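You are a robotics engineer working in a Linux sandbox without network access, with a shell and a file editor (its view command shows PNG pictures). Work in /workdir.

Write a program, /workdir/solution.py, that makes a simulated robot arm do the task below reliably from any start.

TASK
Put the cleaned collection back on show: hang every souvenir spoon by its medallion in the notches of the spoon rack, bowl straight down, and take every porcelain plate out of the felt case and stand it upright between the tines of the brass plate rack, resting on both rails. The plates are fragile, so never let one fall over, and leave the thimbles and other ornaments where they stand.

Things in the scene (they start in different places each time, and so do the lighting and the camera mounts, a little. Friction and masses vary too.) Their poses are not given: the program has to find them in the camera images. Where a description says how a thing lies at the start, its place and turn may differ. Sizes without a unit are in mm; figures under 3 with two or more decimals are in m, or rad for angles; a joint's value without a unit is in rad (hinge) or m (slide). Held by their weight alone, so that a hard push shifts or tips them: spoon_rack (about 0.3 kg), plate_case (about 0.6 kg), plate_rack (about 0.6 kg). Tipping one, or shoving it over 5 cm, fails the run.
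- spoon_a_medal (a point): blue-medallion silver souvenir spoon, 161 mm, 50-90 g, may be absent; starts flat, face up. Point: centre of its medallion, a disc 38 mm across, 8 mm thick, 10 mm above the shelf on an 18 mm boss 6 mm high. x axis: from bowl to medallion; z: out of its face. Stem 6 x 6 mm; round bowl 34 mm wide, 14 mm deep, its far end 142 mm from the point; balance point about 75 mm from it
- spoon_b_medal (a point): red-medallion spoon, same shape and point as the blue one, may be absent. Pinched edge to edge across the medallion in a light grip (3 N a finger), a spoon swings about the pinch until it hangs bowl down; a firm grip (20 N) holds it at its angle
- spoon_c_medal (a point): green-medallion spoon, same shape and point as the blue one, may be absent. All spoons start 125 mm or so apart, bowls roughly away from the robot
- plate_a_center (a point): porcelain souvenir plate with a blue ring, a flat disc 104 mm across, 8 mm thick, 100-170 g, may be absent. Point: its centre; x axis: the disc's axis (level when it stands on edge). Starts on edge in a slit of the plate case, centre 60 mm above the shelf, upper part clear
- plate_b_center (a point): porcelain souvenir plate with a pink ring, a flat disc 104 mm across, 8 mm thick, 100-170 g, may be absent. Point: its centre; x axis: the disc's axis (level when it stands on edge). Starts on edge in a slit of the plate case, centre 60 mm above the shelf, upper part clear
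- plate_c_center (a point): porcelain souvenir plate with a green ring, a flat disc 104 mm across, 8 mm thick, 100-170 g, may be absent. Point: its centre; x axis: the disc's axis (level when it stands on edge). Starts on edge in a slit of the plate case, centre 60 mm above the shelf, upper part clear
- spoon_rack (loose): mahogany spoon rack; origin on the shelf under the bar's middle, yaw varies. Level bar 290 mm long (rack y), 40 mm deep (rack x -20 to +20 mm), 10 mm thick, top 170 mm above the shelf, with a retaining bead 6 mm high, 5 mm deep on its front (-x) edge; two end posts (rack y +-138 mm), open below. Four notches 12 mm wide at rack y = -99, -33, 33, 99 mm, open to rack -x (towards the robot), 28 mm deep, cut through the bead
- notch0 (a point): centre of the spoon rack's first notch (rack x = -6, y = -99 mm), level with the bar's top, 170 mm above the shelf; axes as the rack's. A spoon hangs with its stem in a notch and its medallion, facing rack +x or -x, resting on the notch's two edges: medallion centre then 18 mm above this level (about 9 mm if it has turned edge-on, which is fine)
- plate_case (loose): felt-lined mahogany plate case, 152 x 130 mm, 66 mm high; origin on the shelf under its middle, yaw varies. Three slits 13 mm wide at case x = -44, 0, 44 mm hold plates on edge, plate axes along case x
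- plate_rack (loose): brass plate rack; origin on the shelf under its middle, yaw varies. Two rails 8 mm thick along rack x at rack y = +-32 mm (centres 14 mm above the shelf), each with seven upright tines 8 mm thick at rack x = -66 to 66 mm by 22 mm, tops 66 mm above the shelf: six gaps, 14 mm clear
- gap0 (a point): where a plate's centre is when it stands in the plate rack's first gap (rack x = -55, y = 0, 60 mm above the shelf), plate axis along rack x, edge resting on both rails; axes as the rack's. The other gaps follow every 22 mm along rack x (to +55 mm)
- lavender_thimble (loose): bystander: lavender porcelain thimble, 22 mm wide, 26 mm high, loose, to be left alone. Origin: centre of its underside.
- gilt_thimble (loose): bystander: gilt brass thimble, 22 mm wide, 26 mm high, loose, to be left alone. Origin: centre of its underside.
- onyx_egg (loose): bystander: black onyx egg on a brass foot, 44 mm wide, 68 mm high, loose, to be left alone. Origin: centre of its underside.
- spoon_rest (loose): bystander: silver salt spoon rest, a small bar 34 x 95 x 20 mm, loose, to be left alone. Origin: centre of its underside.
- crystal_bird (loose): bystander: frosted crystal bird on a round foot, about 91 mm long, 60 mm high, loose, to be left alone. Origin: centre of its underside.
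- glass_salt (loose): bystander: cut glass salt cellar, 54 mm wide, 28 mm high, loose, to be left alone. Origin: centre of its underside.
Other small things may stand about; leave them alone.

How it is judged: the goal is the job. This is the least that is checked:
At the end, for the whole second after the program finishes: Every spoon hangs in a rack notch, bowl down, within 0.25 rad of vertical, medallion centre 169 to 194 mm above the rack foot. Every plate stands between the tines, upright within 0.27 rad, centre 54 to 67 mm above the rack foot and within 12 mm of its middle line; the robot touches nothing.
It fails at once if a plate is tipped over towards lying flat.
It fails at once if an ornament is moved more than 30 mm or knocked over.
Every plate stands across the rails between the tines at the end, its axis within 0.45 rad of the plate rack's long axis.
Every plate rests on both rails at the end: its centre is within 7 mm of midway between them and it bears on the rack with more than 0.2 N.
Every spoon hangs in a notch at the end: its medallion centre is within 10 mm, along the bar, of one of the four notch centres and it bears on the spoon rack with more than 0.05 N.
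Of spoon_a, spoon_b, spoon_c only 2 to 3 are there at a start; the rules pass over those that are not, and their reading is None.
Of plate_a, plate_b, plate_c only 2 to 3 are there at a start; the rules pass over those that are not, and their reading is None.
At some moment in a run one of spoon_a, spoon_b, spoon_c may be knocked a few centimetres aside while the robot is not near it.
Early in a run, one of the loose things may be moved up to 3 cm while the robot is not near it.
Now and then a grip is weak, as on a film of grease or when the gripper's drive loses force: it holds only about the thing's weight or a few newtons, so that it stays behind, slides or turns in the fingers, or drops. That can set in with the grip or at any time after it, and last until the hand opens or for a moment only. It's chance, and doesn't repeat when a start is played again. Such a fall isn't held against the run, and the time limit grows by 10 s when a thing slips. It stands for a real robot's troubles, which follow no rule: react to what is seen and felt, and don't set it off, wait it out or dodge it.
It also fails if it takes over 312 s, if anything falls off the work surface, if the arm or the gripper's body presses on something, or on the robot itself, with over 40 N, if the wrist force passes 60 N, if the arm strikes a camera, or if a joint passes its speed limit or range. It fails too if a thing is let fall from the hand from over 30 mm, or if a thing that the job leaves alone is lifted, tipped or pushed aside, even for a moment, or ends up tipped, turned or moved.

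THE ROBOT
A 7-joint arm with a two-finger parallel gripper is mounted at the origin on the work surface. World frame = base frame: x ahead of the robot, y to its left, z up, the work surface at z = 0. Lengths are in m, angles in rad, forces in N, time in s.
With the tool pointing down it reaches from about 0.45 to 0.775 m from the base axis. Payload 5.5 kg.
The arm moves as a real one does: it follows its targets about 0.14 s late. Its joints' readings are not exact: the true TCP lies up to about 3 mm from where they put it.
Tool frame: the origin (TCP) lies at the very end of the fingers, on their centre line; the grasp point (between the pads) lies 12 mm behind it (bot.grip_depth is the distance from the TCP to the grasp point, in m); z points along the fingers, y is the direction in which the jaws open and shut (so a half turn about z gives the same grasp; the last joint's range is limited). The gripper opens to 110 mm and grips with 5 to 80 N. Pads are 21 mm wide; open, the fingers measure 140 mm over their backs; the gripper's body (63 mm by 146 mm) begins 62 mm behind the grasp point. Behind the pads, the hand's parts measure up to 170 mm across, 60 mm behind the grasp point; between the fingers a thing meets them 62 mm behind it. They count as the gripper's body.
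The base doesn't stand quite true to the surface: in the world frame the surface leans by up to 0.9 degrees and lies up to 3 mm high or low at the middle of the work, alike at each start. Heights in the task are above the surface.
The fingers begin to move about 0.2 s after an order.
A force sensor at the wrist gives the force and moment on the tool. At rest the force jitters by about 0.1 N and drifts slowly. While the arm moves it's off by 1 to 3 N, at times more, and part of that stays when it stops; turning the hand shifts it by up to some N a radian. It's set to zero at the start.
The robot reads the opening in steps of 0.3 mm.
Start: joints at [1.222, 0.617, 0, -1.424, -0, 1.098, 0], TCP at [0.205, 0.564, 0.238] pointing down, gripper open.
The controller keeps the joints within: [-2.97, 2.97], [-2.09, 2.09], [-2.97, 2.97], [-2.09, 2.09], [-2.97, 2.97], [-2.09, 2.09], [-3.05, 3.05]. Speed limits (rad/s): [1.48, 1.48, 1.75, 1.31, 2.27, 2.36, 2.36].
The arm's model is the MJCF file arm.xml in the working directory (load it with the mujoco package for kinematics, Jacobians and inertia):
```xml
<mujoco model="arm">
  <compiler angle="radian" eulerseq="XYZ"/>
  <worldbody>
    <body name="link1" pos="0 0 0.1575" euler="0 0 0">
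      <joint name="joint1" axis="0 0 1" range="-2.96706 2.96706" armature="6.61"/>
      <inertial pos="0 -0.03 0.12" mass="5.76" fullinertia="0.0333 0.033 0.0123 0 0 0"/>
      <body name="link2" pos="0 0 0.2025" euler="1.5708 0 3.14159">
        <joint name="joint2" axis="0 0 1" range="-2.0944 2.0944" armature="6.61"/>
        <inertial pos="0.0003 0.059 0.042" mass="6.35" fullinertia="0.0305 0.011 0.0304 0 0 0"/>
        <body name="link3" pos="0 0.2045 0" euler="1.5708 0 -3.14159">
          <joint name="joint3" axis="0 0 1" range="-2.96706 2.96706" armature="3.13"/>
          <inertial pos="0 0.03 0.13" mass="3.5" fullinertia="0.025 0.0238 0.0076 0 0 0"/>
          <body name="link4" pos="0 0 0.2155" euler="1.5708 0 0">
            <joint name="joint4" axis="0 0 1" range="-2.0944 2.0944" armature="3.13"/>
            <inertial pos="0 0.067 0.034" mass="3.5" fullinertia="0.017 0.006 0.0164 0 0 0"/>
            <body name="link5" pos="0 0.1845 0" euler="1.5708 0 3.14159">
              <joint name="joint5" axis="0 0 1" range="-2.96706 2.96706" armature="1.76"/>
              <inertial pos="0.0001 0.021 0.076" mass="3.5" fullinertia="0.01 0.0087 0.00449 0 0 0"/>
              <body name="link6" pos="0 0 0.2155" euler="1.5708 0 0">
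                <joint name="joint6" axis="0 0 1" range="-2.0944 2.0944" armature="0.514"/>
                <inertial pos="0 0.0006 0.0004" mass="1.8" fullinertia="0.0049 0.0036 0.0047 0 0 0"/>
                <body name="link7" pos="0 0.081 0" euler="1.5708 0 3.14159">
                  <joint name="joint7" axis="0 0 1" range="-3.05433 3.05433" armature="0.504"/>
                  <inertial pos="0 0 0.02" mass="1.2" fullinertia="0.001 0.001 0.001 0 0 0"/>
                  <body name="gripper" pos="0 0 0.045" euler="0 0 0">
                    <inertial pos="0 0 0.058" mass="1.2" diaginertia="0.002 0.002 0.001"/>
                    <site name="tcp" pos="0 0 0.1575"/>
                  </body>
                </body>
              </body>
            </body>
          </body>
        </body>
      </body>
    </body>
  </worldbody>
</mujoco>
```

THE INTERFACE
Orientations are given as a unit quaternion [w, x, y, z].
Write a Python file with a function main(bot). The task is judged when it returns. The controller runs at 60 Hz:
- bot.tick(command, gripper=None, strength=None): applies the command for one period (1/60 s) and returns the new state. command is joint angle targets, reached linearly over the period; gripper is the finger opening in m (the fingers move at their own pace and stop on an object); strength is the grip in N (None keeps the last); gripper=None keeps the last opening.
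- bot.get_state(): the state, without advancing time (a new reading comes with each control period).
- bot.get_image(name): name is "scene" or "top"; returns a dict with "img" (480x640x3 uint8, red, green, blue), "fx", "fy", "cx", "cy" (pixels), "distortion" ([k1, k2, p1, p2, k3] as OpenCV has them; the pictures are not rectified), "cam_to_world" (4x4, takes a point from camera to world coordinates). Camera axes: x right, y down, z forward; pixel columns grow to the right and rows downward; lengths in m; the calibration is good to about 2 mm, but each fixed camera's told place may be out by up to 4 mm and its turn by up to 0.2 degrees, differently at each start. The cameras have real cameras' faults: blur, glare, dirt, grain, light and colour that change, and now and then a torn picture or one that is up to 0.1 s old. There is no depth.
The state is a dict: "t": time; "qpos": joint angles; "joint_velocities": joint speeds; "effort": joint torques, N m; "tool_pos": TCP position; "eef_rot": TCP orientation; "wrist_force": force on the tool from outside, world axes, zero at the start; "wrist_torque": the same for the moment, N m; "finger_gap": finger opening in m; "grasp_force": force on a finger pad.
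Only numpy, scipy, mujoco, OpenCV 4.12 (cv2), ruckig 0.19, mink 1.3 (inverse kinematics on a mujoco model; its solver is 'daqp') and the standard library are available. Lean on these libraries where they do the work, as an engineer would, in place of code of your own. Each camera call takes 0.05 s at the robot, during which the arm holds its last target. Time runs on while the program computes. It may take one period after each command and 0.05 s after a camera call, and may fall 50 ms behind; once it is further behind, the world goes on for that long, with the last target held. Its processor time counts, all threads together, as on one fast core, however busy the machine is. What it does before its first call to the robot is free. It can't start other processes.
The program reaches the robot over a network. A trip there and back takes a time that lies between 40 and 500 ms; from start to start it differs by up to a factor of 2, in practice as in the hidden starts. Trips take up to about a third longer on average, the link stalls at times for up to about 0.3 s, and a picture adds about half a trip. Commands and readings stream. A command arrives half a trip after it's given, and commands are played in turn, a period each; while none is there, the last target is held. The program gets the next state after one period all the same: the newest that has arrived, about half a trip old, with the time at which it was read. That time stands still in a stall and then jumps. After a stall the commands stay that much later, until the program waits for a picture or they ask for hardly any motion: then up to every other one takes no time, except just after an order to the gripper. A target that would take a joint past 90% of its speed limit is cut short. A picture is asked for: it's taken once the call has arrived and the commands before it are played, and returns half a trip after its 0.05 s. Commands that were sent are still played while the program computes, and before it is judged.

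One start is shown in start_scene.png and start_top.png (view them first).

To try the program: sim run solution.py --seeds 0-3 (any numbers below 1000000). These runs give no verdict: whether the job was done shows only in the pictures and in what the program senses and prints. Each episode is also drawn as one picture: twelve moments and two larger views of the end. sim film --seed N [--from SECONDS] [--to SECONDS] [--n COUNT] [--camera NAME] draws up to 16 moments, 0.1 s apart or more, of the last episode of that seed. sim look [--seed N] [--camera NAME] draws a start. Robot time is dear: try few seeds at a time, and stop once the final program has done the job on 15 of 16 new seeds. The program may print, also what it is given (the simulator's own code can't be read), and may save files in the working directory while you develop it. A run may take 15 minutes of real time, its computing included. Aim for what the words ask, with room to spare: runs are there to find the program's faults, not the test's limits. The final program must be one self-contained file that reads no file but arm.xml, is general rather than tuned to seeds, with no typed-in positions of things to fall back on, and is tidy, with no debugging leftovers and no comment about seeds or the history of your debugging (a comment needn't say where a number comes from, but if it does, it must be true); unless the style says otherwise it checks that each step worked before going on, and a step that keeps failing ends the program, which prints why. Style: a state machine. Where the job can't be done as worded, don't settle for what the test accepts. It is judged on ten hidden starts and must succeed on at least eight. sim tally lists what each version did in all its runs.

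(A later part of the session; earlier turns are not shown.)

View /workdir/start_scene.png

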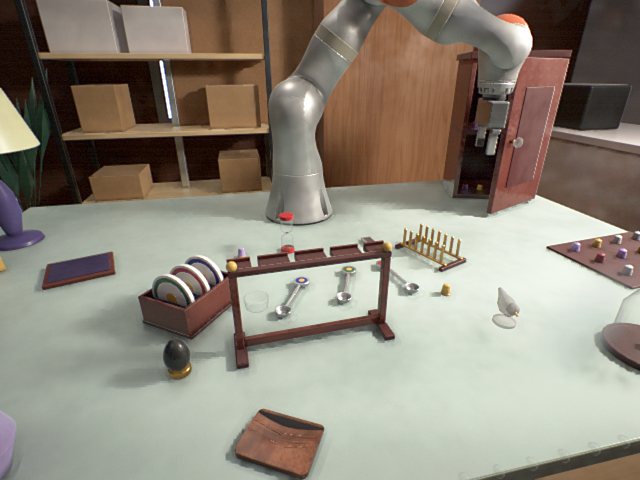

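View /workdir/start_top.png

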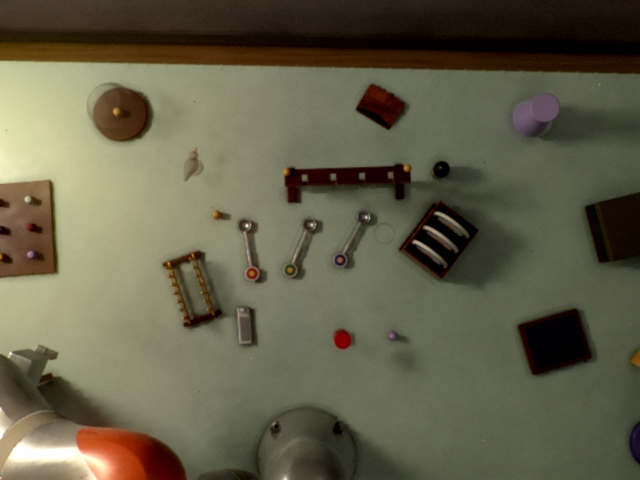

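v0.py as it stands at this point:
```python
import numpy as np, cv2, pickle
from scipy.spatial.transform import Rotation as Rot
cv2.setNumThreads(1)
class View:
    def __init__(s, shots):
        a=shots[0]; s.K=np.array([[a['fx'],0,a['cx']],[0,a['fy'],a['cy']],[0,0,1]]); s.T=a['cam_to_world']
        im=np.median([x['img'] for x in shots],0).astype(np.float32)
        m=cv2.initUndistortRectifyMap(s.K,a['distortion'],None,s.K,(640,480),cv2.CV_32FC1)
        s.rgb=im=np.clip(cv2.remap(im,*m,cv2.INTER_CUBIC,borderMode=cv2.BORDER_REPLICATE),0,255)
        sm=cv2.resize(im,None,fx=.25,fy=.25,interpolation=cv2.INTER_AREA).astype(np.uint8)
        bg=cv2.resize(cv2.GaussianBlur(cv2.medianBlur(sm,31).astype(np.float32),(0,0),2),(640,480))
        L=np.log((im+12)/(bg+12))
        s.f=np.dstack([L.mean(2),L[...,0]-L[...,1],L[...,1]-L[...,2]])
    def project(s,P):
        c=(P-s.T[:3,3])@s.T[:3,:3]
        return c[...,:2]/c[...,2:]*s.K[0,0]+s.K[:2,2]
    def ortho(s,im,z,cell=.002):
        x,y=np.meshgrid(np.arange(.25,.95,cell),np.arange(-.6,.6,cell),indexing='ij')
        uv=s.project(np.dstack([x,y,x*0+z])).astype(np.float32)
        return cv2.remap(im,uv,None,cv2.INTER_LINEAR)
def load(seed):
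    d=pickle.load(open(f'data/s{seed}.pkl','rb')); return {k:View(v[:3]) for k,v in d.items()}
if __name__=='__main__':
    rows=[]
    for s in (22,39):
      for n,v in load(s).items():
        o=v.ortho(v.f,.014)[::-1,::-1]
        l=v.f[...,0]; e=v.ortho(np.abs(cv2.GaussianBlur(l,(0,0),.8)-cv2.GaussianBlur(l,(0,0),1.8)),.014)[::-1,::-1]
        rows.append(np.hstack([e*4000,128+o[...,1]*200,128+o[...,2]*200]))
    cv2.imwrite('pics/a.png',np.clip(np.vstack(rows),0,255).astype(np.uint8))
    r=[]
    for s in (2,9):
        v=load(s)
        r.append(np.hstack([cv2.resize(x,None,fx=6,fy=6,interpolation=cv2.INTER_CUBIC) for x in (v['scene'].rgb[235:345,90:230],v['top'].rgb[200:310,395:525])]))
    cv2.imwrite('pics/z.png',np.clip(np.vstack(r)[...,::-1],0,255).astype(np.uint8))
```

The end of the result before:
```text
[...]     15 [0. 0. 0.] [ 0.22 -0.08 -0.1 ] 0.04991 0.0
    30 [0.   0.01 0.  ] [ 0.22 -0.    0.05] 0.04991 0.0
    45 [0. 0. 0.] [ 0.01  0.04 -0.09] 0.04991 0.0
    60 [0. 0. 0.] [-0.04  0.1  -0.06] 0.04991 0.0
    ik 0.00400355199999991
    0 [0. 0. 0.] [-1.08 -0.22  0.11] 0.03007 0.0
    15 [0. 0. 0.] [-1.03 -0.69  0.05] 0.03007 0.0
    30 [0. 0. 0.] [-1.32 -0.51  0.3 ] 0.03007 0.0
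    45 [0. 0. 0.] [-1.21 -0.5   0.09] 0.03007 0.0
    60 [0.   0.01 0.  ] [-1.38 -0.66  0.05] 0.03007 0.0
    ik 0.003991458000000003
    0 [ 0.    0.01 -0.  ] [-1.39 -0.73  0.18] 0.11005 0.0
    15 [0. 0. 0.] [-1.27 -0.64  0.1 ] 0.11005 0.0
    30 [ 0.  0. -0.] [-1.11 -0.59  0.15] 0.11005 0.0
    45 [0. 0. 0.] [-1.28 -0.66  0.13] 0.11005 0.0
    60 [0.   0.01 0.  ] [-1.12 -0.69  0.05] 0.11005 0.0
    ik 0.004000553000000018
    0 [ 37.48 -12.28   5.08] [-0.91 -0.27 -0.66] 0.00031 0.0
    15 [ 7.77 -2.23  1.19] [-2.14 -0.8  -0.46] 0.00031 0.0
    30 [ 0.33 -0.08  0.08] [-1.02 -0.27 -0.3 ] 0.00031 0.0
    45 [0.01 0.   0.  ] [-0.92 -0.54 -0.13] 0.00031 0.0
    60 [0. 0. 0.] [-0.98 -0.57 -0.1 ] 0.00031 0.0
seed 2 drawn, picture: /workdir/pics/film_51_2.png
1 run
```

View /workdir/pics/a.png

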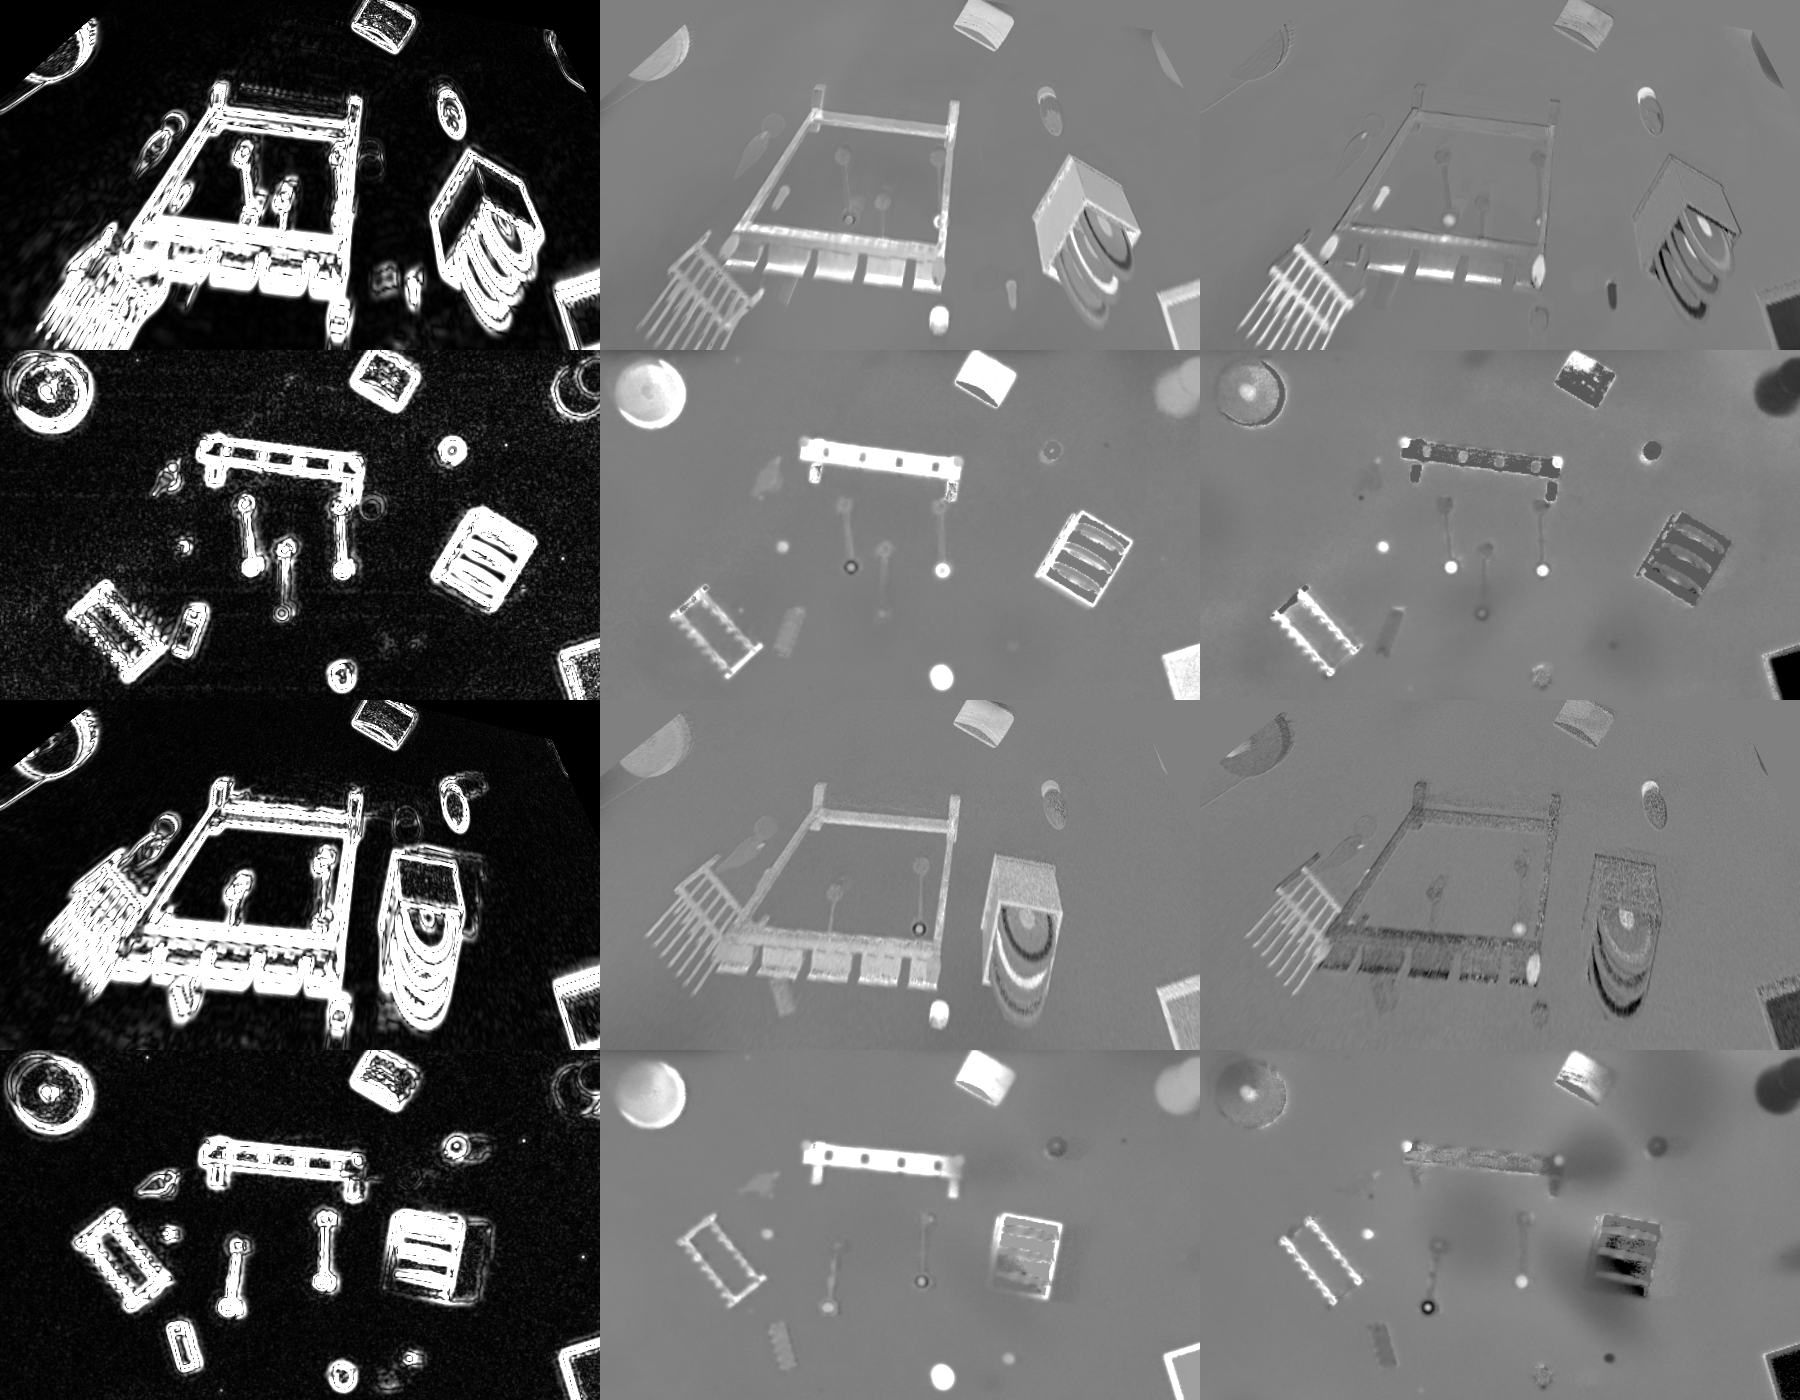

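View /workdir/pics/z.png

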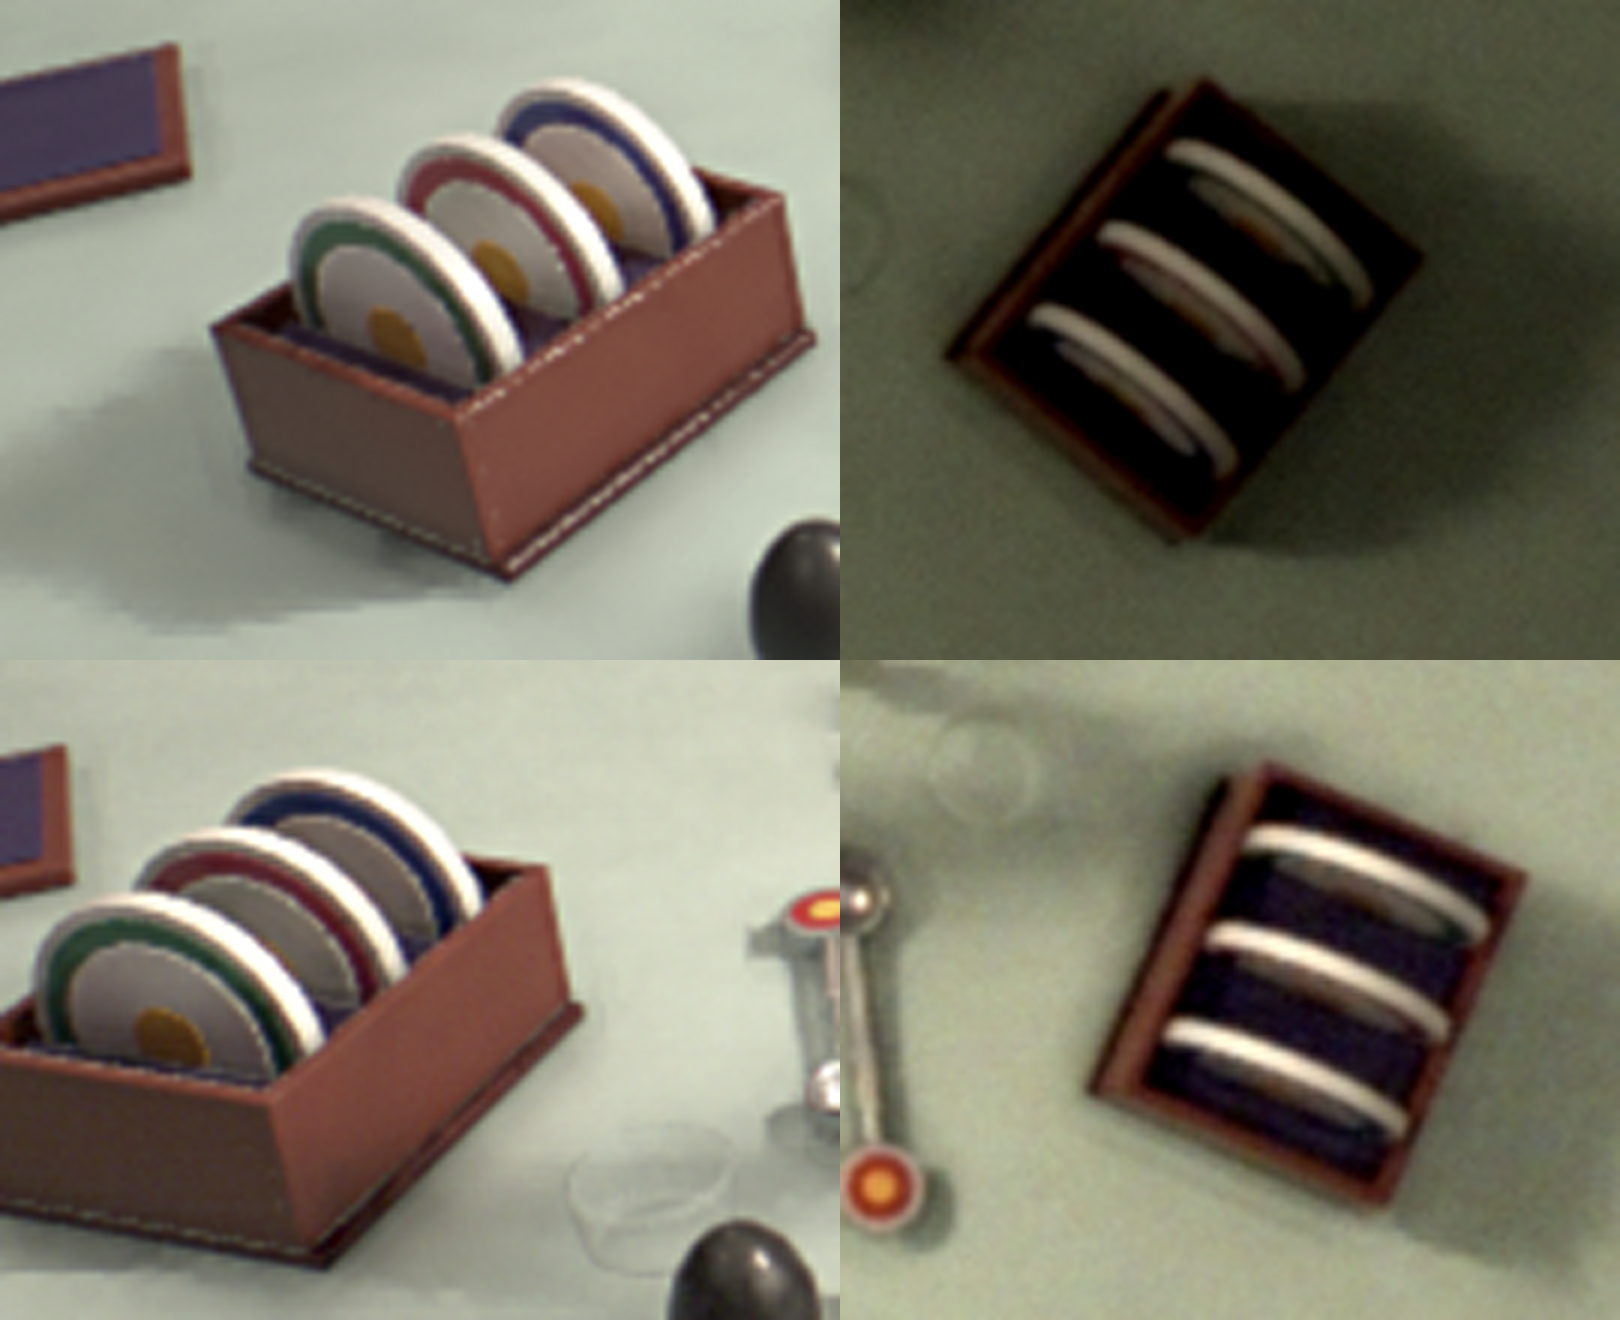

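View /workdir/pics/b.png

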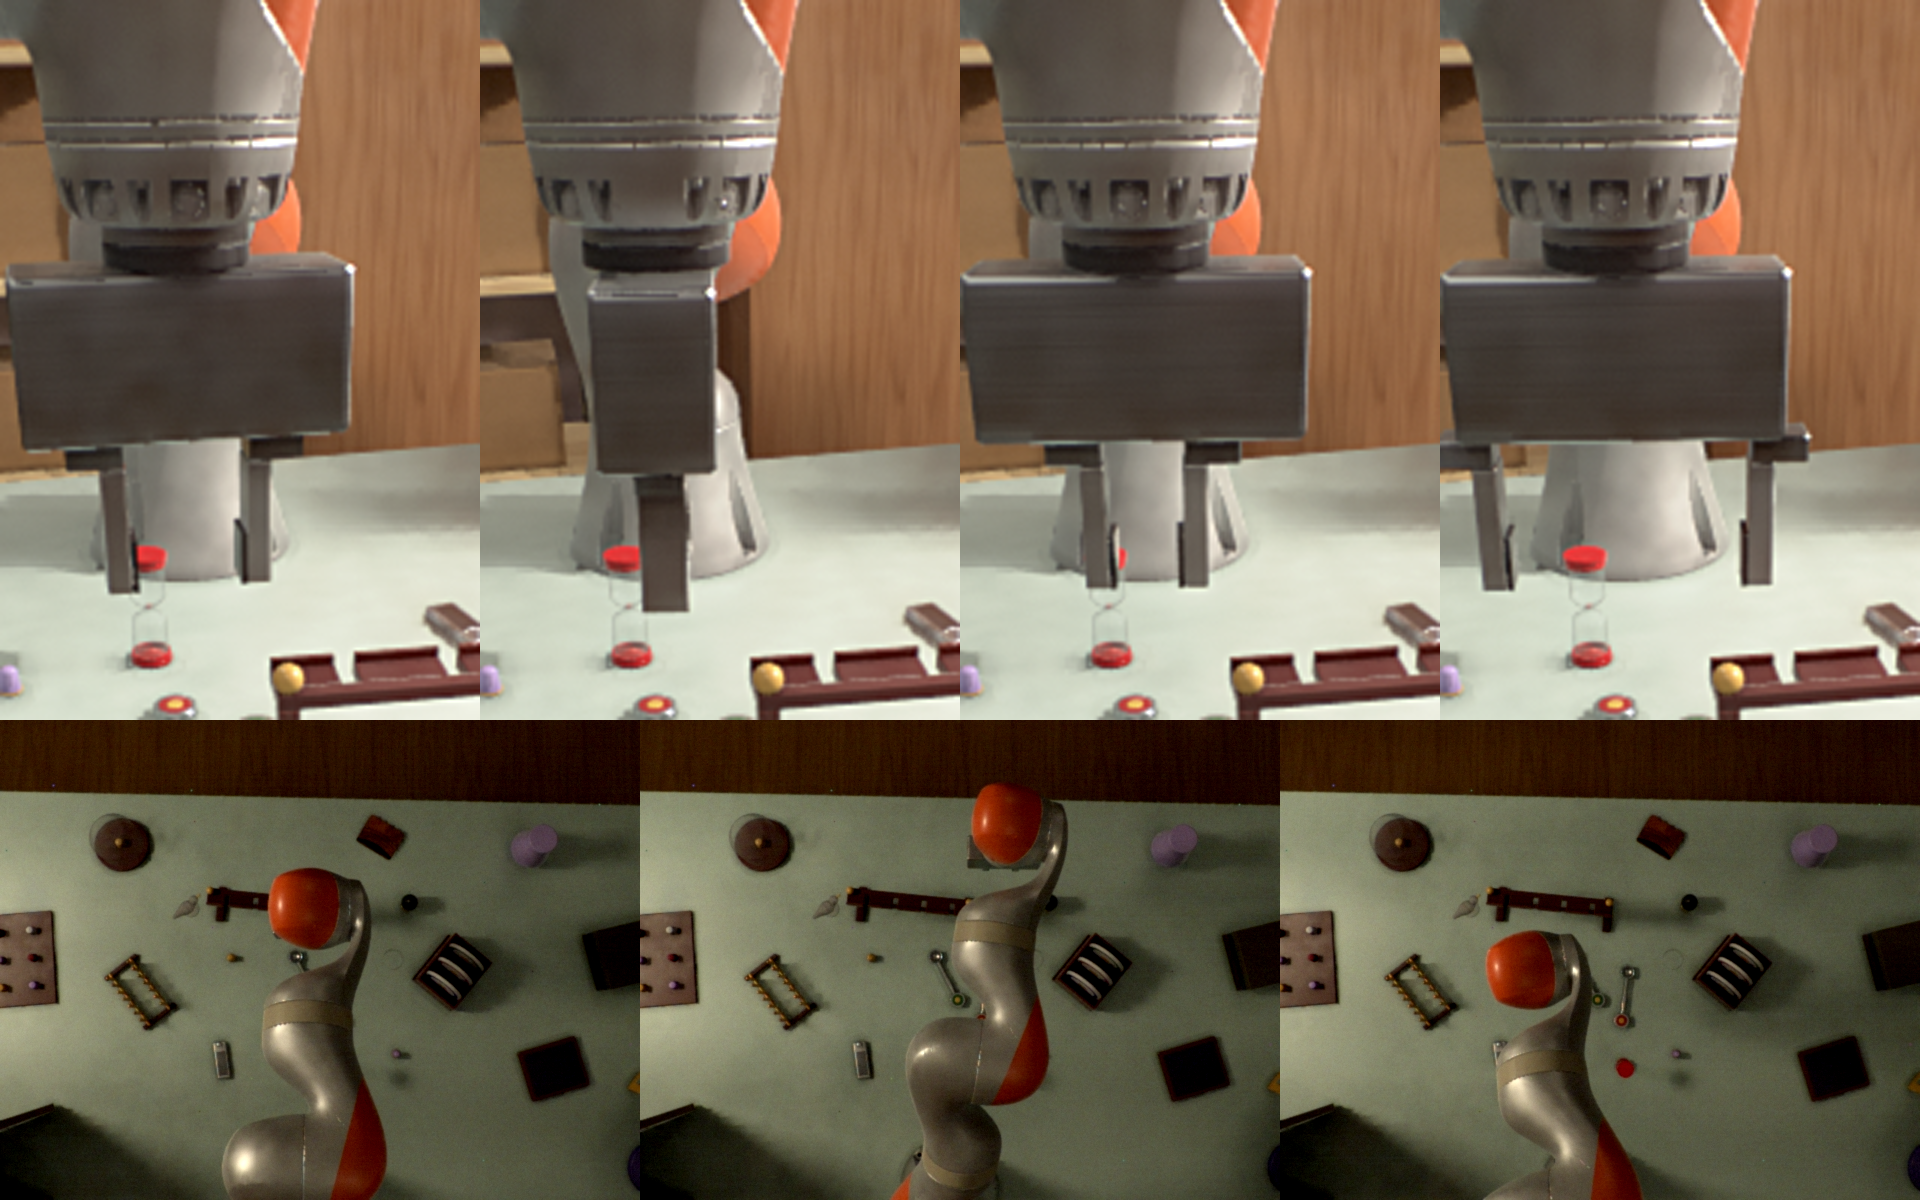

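```bash
cd /workdir; mkdir -p src; cat > src/00_head.py <<'E'
"""Hang the souvenir spoons in the spoon rack and stand the plates in the plate rack.

The notches and gaps leave less room than the cameras' and the arm's errors, so the program first
shows its fingers to both cameras and adjusts cameras, joints and shelf to one another. Things are
then located by drawing their models over the pictures. `Job` is the state machine that does the work.
Lengths are in m, angles in rad, forces in N; a pose is a 4x4 matrix.
"""
import itertools
from dataclasses import dataclass, field
from enum import Enum, auto
from typing import NamedTuple

import cv2
import mink
import mujoco
import numpy as np
import ruckig
from scipy.optimize import least_squares
from scipy.spatial.transform import Rotation

MM = 1e-3


class StepFailed(Exception):
    """A step did not have the effect that it should."""


# ---------------------------------------------------------------- poses

def pose(x=0.0, y=0.0, z=0.0, yaw=0.0, pitch=0.0, roll=0.0):
    (cy, cp, cr), (sy, sp, sr) = np.cos([yaw, pitch, roll]), np.sin([yaw, pitch, roll])
    return np.array([[cy * cp, cy * sp * sr - sy * cr, cy * sp * cr + sy * sr, x],
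                     [sy * cp, sy * sp * sr + cy * cr, sy * sp * cr - cy * sr, y],
                     [-sp, cp * sr, cp * cr, z],
                     [0.0, 0.0, 0.0, 1.0]])


def tool(position, yaw, tilt=0.0):
    """Tool pose with the jaws across the heading `yaw` and the fingers tilted from down towards it."""
    return pose(*position, yaw, np.pi - tilt)


def shifted(frame, x=0.0, y=0.0, z=0.0):
    return pose(x, y, z) @ frame


def to_world(frame, points):
    return np.asarray(points) @ frame[:3, :3].T + frame[:3, 3]


def to_local(frame, points):
    return (np.asarray(points) - frame[:3, 3]) @ frame[:3, :3]


def heading(frame):
    """Yaw of a pose whose y axis is about level."""
    return np.arctan2(-frame[0, 1], frame[1, 1])


def wrap(angle, period=2 * np.pi):
    return (angle + period / 2) % period - period / 2


E
cat > src/10_models.py <<'E'
# ---------------------------------------------------------------- models

class Part(NamedTuple):
    """A convex piece in one shade. With a normal, it shows from that side only."""
    corners: np.ndarray
    shade: int
    normal: np.ndarray = None


# The builders take mm. A model is a list of parts, in which later ones cover earlier ones.

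def box(xs, ys, zs, shade=0):
    return [Part(np.array(list(itertools.product(xs, ys, zs))) * MM, shade)]


def faceted_box(*spans):
    """A box whose faces have a shade for each axis."""
    corners = box(*map(sorted, spans))[0].corners
    return [Part(corners[side * (corners - corners.mean(0))[:, axis] > 0], axis, side * np.eye(3)[axis])
            for axis in range(3) for side in (-1, 1)]


def disc(centre, radius, axis, thickness=0.0, shade=0, facing=0):
    turn = np.linspace(0, 2 * np.pi, 12 + int(radius), endpoint=False)[:, None]
    normal, u, v = np.roll(np.eye(3), -axis, axis=0)
    rim = centre + radius * (np.cos(turn) * u + np.sin(turn) * v)
    corners = np.vstack([rim - normal * thickness / 2, rim + normal * thickness / 2])
    return [Part(corners * MM, shade, facing * normal if facing else None)]


def rod(start, end, radius, shade=0):
    around = np.array([d for d in itertools.product(range(-2, 3), repeat=3) if 2 in np.abs(d)])
    around = radius * around / np.linalg.norm(around, axis=1, keepdims=True)
    return [Part(np.vstack([start + around, end + around]) * MM, shade)]


def placed(model, frame):
    return [Part(to_world(frame, p.corners), p.shade, None if p.normal is None else frame[:3, :3] @ p.normal)
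            for p in model]


E
cat > src/20_vision.py <<'E'
# ---------------------------------------------------------------- cameras

class Camera:
    """A pinhole camera; `error` is the shift and turn that put its told pose right."""

    def __init__(self, shot):
        self.matrix = np.array([[shot["fx"], 0, shot["cx"]], [0, shot["fy"], shot["cy"]], [0, 0, 1]])
        self.size = shot["img"].shape[1::-1]
        self.maps = cv2.initUndistortRectifyMap(self.matrix, np.asarray(shot["distortion"]), None,
                                                self.matrix, self.size, cv2.CV_32FC1)
        self.told = np.asarray(shot["cam_to_world"])
        self.frame = self.told

    def correct(self, error):
        self.frame = self.told @ pose(*error)

    def project(self, points):
        local = to_local(self.frame, points)
        return local[..., :2] / local[..., 2:] * self.matrix.diagonal()[:2] + self.matrix[:2, 2]

    def draw(self, model, corner, size, zoom):
        """Picture of the model in a window: 0 for background, else shade + 1."""
        labels = np.zeros((size[1] * zoom, size[0] * zoom), np.uint8)
        for part in model:
            if part.normal is None or part.normal @ (self.frame[:3, 3] - part.corners[0]) > 0:
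                pixels = (self.project(part.corners) - corner + 0.5) * zoom - 0.5
                hull = cv2.convexHull(np.rint(pixels * 16).astype(np.int32))
                cv2.fillConvexPoly(labels, hull, part.shade + 1, shift=4)
        return labels

    def mask(self, model, margin=2):
        covered = self.draw(model, np.zeros(2), self.size, 1)
        return cv2.dilate(covered, np.ones((2 * margin + 1,) * 2, np.uint8)) > 0


def blur(image, sigma):
    return cv2.GaussianBlur(image, (0, 0), sigma)


OPPONENT = np.float32([[1 / 3, 1, 0], [1 / 3, -1, 1], [1 / 3, 0, -1]])   # RGB to light, red, yellow
LIGHT, RED, YELLOW = range(3)


class View:
    """The median of a few pictures, rectified, with colours taken relative to the shelf's."""

    def __init__(self, camera, pictures):
        self.camera = camera
        rgb = np.median(pictures, axis=0).astype(np.float32)
        rgb = cv2.remap(rgb, *camera.maps, cv2.INTER_CUBIC, borderMode=cv2.BORDER_REPLICATE).clip(0, 255)
        small = cv2.resize(rgb, None, fx=0.25, fy=0.25, interpolation=cv2.INTER_AREA).astype(np.uint8)
        shelf = cv2.resize(blur(cv2.medianBlur(small, 35).astype(np.float32), 2), camera.size)
        ratio = (rgb + 12) / (shelf + 12)
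        self.colour = ratio @ OPPONENT
        self.tint = np.log(ratio) @ OPPONENT   # its red and yellow are blind to shadows

    def sample(self, image, points):
        """Values of `image` where the world points, an array of shape (rows, columns, 3), appear."""
        pixels = self.camera.project(points).astype(np.float32)
        return cv2.remap(image.astype(np.float32), pixels, None, cv2.INTER_LINEAR)


class Patch:
    """The pixels of a view around a model, less those that `hidden` marks."""
    ZOOM = 4

    def __init__(self, view, model, hidden):
        self.camera = view.camera
        self.shades = sorted({part.shade for part in model})
        covered = self.camera.mask(model, 4)
        rows, columns = np.nonzero(covered if hidden is None else covered & ~hidden)
        self.usable = len(rows) > max(100, 0.35 * covered.sum())
        if self.usable:
            self.corner = np.array([columns.min(), rows.min()]) - 2
            self.size = (int(np.ptp(columns)) + 5, int(np.ptp(rows)) + 5)
            self.index = (rows - self.corner[1], columns - self.corner[0])
            self.colour = view.colour[rows, columns].astype(float)
            self.ramp = np.column_stack([np.ones(len(rows)), rows - rows.mean(), columns - columns.mean()])

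    def layers(self, model):
        """How much of each pixel each shade covers, then the terms of a smooth background."""
        labels = self.camera.draw(model, self.corner, self.size, self.ZOOM)
        cover = [cv2.resize(cv2.inRange(labels, s + 1, s + 1), self.size, interpolation=cv2.INTER_AREA)
                 for s in self.shades]
        cover = np.column_stack([blur(c.astype(np.float32), 0.7)[self.index] for c in cover]) / 255
        return np.hstack([cover, (1 - cover.sum(1, keepdims=True)) * self.ramp])

    def compare(self, model, neighbours):
        """Robust normal equations for moving towards the neighbours, and the share of contrast explained."""
        layers = self.layers(model)
        weight = np.ones((len(layers), 1))
        for _ in range(3):
            weighted = (layers * weight).T
            paints = np.linalg.solve(weighted @ layers + 0.01 * np.eye(len(weighted)), weighted @ self.colour)
            miss = self.colour - layers @ paints
            spread = (miss * weight).T @ miss / weight.sum()
            whiten = np.linalg.cholesky(np.linalg.inv(spread + (0.1 * spread.trace() + 1e-6) * np.eye(3)))
            weight = 1 / (1 + ((miss @ whiten) ** 2).sum(1, keepdims=True) / 12)
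        root = np.sqrt(weight)
        slopes = np.array([(root * ((self.layers(up) - self.layers(down)) @ paints @ whiten)).ravel() / 2
                           for down, up in neighbours])
        explained = 1 - miss.var(0).sum() / (self.colour.var(0).sum() + 1e-9)
        return slopes @ slopes.T, slopes @ (root * (miss @ whiten)).ravel(), explained


def fit(views, build, start, steps, occluders=(), rounds=10):
    """Adjust the numbers that `build` makes a model from until it matches the views.

    `steps` are changes that move the model by about half a pixel. Returns the numbers and a quality, 0 to 1.
    """
    values, steps = np.array(start, float), np.array(steps, float)
    hidden = [view.camera.mask(occluders) if occluders else None for view in views]
    drift, quality = np.inf, 0.0
    for _ in range(rounds):
        model = build(values)
        if drift > 3:
            patches = [Patch(view, model, mask) for view, mask in zip(views, hidden)]
            patches, drift = [patch for patch in patches if patch.usable], 0.0
        if not patches:
            return values, 0.0
        neighbours = [(build(values - step), build(values + step)) for step in np.diag(steps)]
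        curvatures, pulls, qualities = zip(*(patch.compare(model, neighbours) for patch in patches))
        change = np.linalg.solve(sum(curvatures) + 2 * np.eye(len(steps)), sum(pulls)).clip(-3, 3)
        values += change * steps
        drift += np.abs(change).max()
        quality = max(qualities)
        if np.abs(change).max() < 0.05:
            break
    return values, quality


E
cat > dims.py <<'E'
import pickle,sys,time
for f in ('00_head','10_models','20_vision'): exec(open(f'src/{f}.py').read())
cv2.setNumThreads(1)
def load(seed):
    d=pickle.load(open(f'data/s{seed}.pkl','rb')); return {k:View(Camera(v[0]),[x['img'] for x in v[:3]]) for k,v in d.items()}
def srack(d):
    fx0,fx1,fw,fh,px0,px1,pw,sx0,sx1,sz0,sz1,bx,bz,br=d; m=[]
    for y in(-138,138): m+=box((fx0,fx1),(y-fw,y+fw),(0,fh))+box((px0,px1),(y-pw,y+pw),(0,160))
    m+=box((sx0,sx1),(-138,138),(sz0,sz1))+box((8,20),(-145,145),(160,170))
    e=[-145]+[y+s for y in(-99,-33,33,99) for s in(-6,6)]+[145]
    for ys in zip(e[::2],e[1::2]): m+=box((-20,8),ys,(160,170))+box((-20,-15),ys,(170,176))
    for y in(-138,138): m+=rod((bx,y,bz),(bx,y,bz),br,1)
    return m
def prack(d):
    fx,fw,fl,fh,rl,tt=d; m=[]
    for x in(-fx,fx): m+=box((x-fw,x+fw),(-fl,fl),(0,fh))
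    for y in(-32,32): m+=rod((-rl,y,14),(rl,y,14),4,1)
    for y in(-32,32):
        for x in range(-66,67,22): m+=rod((x,y,14),(x,y,tt),4,2)
    for y in(-32,32):
        for x in range(-66,67,22): m+=rod((x,y,tt+1),(x,y,tt+1),3,3)
    return m
def search(v,z,ch,rects,angles):
    c=.003;x,y=np.meshgrid(np.arange(.2,1.05,c),np.arange(-.6,.6,c),indexing='ij')
    o=v.sample(v.tint,np.dstack([x,y,x*0+z]))[...,ch].clip(-.1,.4).copy()
    n=int(max(np.hypot(r[1],r[3]) for r in rects)/3)+6;a,b=np.mgrid[-n:n+1,-n:n+1]*3.;best=(-1,)
    for t in angles:
        u,w=a*np.cos(t)+b*np.sin(t),-a*np.sin(t)+b*np.cos(t);T=np.zeros(a.shape+(len(ch),),np.float32)
        for r in rects: T[(abs(u)>=r[0])&(abs(u)<r[1])&(abs(w)>=r[2])&(abs(w)<r[3])]=r[4]
        _,s,_,l=cv2.minMaxLoc(cv2.matchTemplate(o,T,cv2.TM_CCOEFF_NORMED))
        best=max(best,(s,x[l[1]+n,0],y[0,l[0]+n],t))
    return best
D1=[-45,55,10,10,6,20,7,8,18,25,40,12,178,9];D2=[78,6,46,10,78,62]
def go(seed):
    V=load(seed);out=[]
    occ=()
    for f,D,z,ch,rects,ang in((srack,D1,.17,[1],[(0,20,0,145,1)],np.arange(-.4,.4,.04)),(prack,D2,.014,[1,2],[(72,84,0,46,(1,0)),(0,78,27,37,(.6,1))],np.arange(0,1.3,.06))):
        b=search(V['top'],z,ch,rects,ang)
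        m=f(D)
        p,q=fit([V['top']],lambda p:placed(m,pose(p[0],p[1],0,p[2])),b[1:],[.001,.001,.008],occ)
        cam=V['scene'].camera
        p2,q2=fit([V['scene']],lambda p:placed(m,pose(*p)),[p[0],p[1],0,p[2]],[.001,.001,.001,.008],occ,25)
        d=np.array(D,float)
        for it in range(3):
            cam.frame=pose(p[0],p[1],0,p[2])@np.linalg.inv(pose(*p2))@cam.frame
            if it==0: dd=(p2-[p[0],p[1],0,p[2]])*1e3
            r,q3=fit(list(V.values()),lambda r:placed(f(r[3:]),pose(r[0],r[1],0,r[2])),[*p,*d],[.001,.001,.008]+[1]*len(D),occ,6)
            p,d=r[:3],r[3:];m=f(d)
            p2,q2=fit([V['scene']],lambda p:placed(m,pose(*p)),[p[0],p[1],0,p[2]],[.001,.001,.001,.008],occ,25)
        print(seed,np.round(b,2),round(q,2),round(q2,2),dd.round(1),d.round(0));out.append(d)
        occ=placed(m,pose(*p2))
    return np.concatenate(out)
if __name__=='__main__':
    from multiprocessing import Pool
    np.set_printoptions(linewidth=200,suppress=True)
    r=np.array(Pool(4).map(go,range(12)));print(np.median(r,0).round(1),r.std(0).round(1))
E
export OMP_NUM_THREADS=1 OPENBLAS_NUM_THREADS=1; time python dims.py
```

```text
1 [ 0.85  0.54 -0.05 -0.08] 0.68 0.74 [10.6 -8.7  0.7 29.1] [-29.  59.  11.  10.  12.  18.   7.  11.  18.  12.  31.  14. 179.   8.]
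1 [0.78 0.53 0.41 0.6 ] 0.68 0.82 [  5.6  -1.    2.1 -21.4] [79.  7. 48. 12. 80. 62.]
6 [ 0.88  0.71  0.05 -0.04] 0.79 0.58 [ 4.   1.4  1.4 19. ] [-33.  58.  13.   1.   7.  19.   6.   6.  23.  19.  27.  11. 178.   9.]
6 [0.71 0.41 0.23 0.78] 0.6 0.74 [  4.3   0.8   3.6 -13.2] [79.  8. 49.  6. 79. 62.]
10 [0.88 0.61 0.05 0.12] 0.81 0.79 [ 4.1  1.6  2.3 21.9] [-32.  56.  12.  10.   6.  22.   5.   6.  18.  12.  27.  13. 178.   8.]
10 [0.79 0.55 0.39 0.78] 0.55 0.83 [ 4.2 -0.9  3.4 -3.5] [80.  6. 49.  8. 80. 61.]
0 [ 0.89  0.72  0.06 -0.16] 0.8 0.77 [-0.6 -4.5  7.  26.1] [-33.  54.  12.  10.   5.  19.   6.   7.  21.  20.  30.  12. 179.   9.]
0 [0.75 0.51 0.47 0.36] 0.63 0.83 [  0.4   3.8   3.1 -15.3] [80.  6. 50.  8. 80. 60.]
5 [ 0.88  0.7   0.1  -0.08] 0.57 0.72 [10.  -4.5  4.5 32.8] [-31.  51.  11.  11.   3.  20.   5.   5.  17.  12.  29.  14. 180.   8.]
5 [0.81 0.51 0.35 0.48] 0.61 0.0 [0. 0. 0. 0.] [79.  8. 48. 11. 81. 67.]
9 [ 0.82  0.67 -0.04  0.04] 0.71 0.8 [-2.5 -0.6  1.8 26.8] [-30.  54.  10.  12.   7.  20.   6.   6.  17.  11.  29.  14. 179.   8.]
9 [0.76 0.42 0.45 0.54] 0.56 0.84 [ 3.   7.4  4.9 -6.6] [80.  6. 48. 10. 80. 62.]
3 [0.84 0.68 0.01 0.04] 0.78 0.7 [ 0.3  3.2 -1.2 10.5] [-32.  55.  12.  11.   5.  21.   6.   6.  18.  15.  28.  12. 179.   8.]
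3 [0.72 0.48 0.25 0.6 ] 0.6 0.86 [-3.5  2.9  0.   5.9] [79.  7. 50.  6. 79. 62.]
7 [ 0.86  0.71  0.12 -0.  ] 0.78 0.72 [11.5 -4.1  6.4 26.2] [-32.  53.  12.  11.   3.  21.   5.   8.  18.  18.  31.  12. 179.   8.]
7 [0.69 0.48 0.39 0.48] 0.59 0.0 [0. 0. 0. 0.] [80.  7. 50. -6. 79. 62.]
11 [ 0.87  0.67  0.02 -0.  ] 0.7 0.71 [ 9.  -2.2  2.5 26.1] [-31.  54.  10.  11.   5.  19.   6.   7.  15.  11.  30.  13. 179.   9.]
11 [0.73 0.4  0.29 0.6 ] 0.55 0.9 [  0.9   5.5   1.7 -15.8] [79.  6. 49. 10. 81. 61.]
2 [ 0.87  0.69  0.1  -0.08] 0.76 0.78 [ 2.4 -3.6  3.9 33. ] [-33.  55.  13.  10.   5.  19.   5.   6.  20.  19.  30.  13. 179.   9.]
2 [0.71 0.49 0.44 0.72] 0.53 0.86 [ -1.    7.    1.1 -12.8] [78.  8. 50.  5. 80. 61.]
4 [ 0.81  0.7   0.02 -0.12] 0.77 0.75 [ 7.   0.4  4.5 31.8] [-33.  55.  12.   7.   6.  18.   6.   6.  20.  19.  29.  12. 179.   8.]
4 [0.66 0.44 0.35 0.6 ] 0.6 0.88 [-1.5  5.6  2.   1.8] [79.  7. 49.  8. 80. 61.]
8 [0.83 0.61 0.1  0.08] 0.73 0.65 [17.2 -4.3  4.8 49.1] [-34.  54.  14.   9.   6.  20.   5.   5.  22.  20.  30.  11. 179.   8.]
8 [0.71 0.42 0.24 0.72] 0.59 0.83 [ -1.1   5.3  -1.3 -19.4] [79.  7. 50.  7. 79. 62.]
[-32.3  54.6  11.7   9.9   5.5  19.4   5.8   6.2  18.2  16.3  29.1  12.5 179.    8.3  79.3   7.   49.1   8.   79.9  61.7] [1.3 1.9 1.  2.9 2.2 1.1 0.5 1.6 2.1 3.5 1.2 1.  0.5 0.2 0.4 0.7 0.6 4.4 0.7 1.6]

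real	0m22.852s
user	1m26.764s
sys	0m0.231s
```

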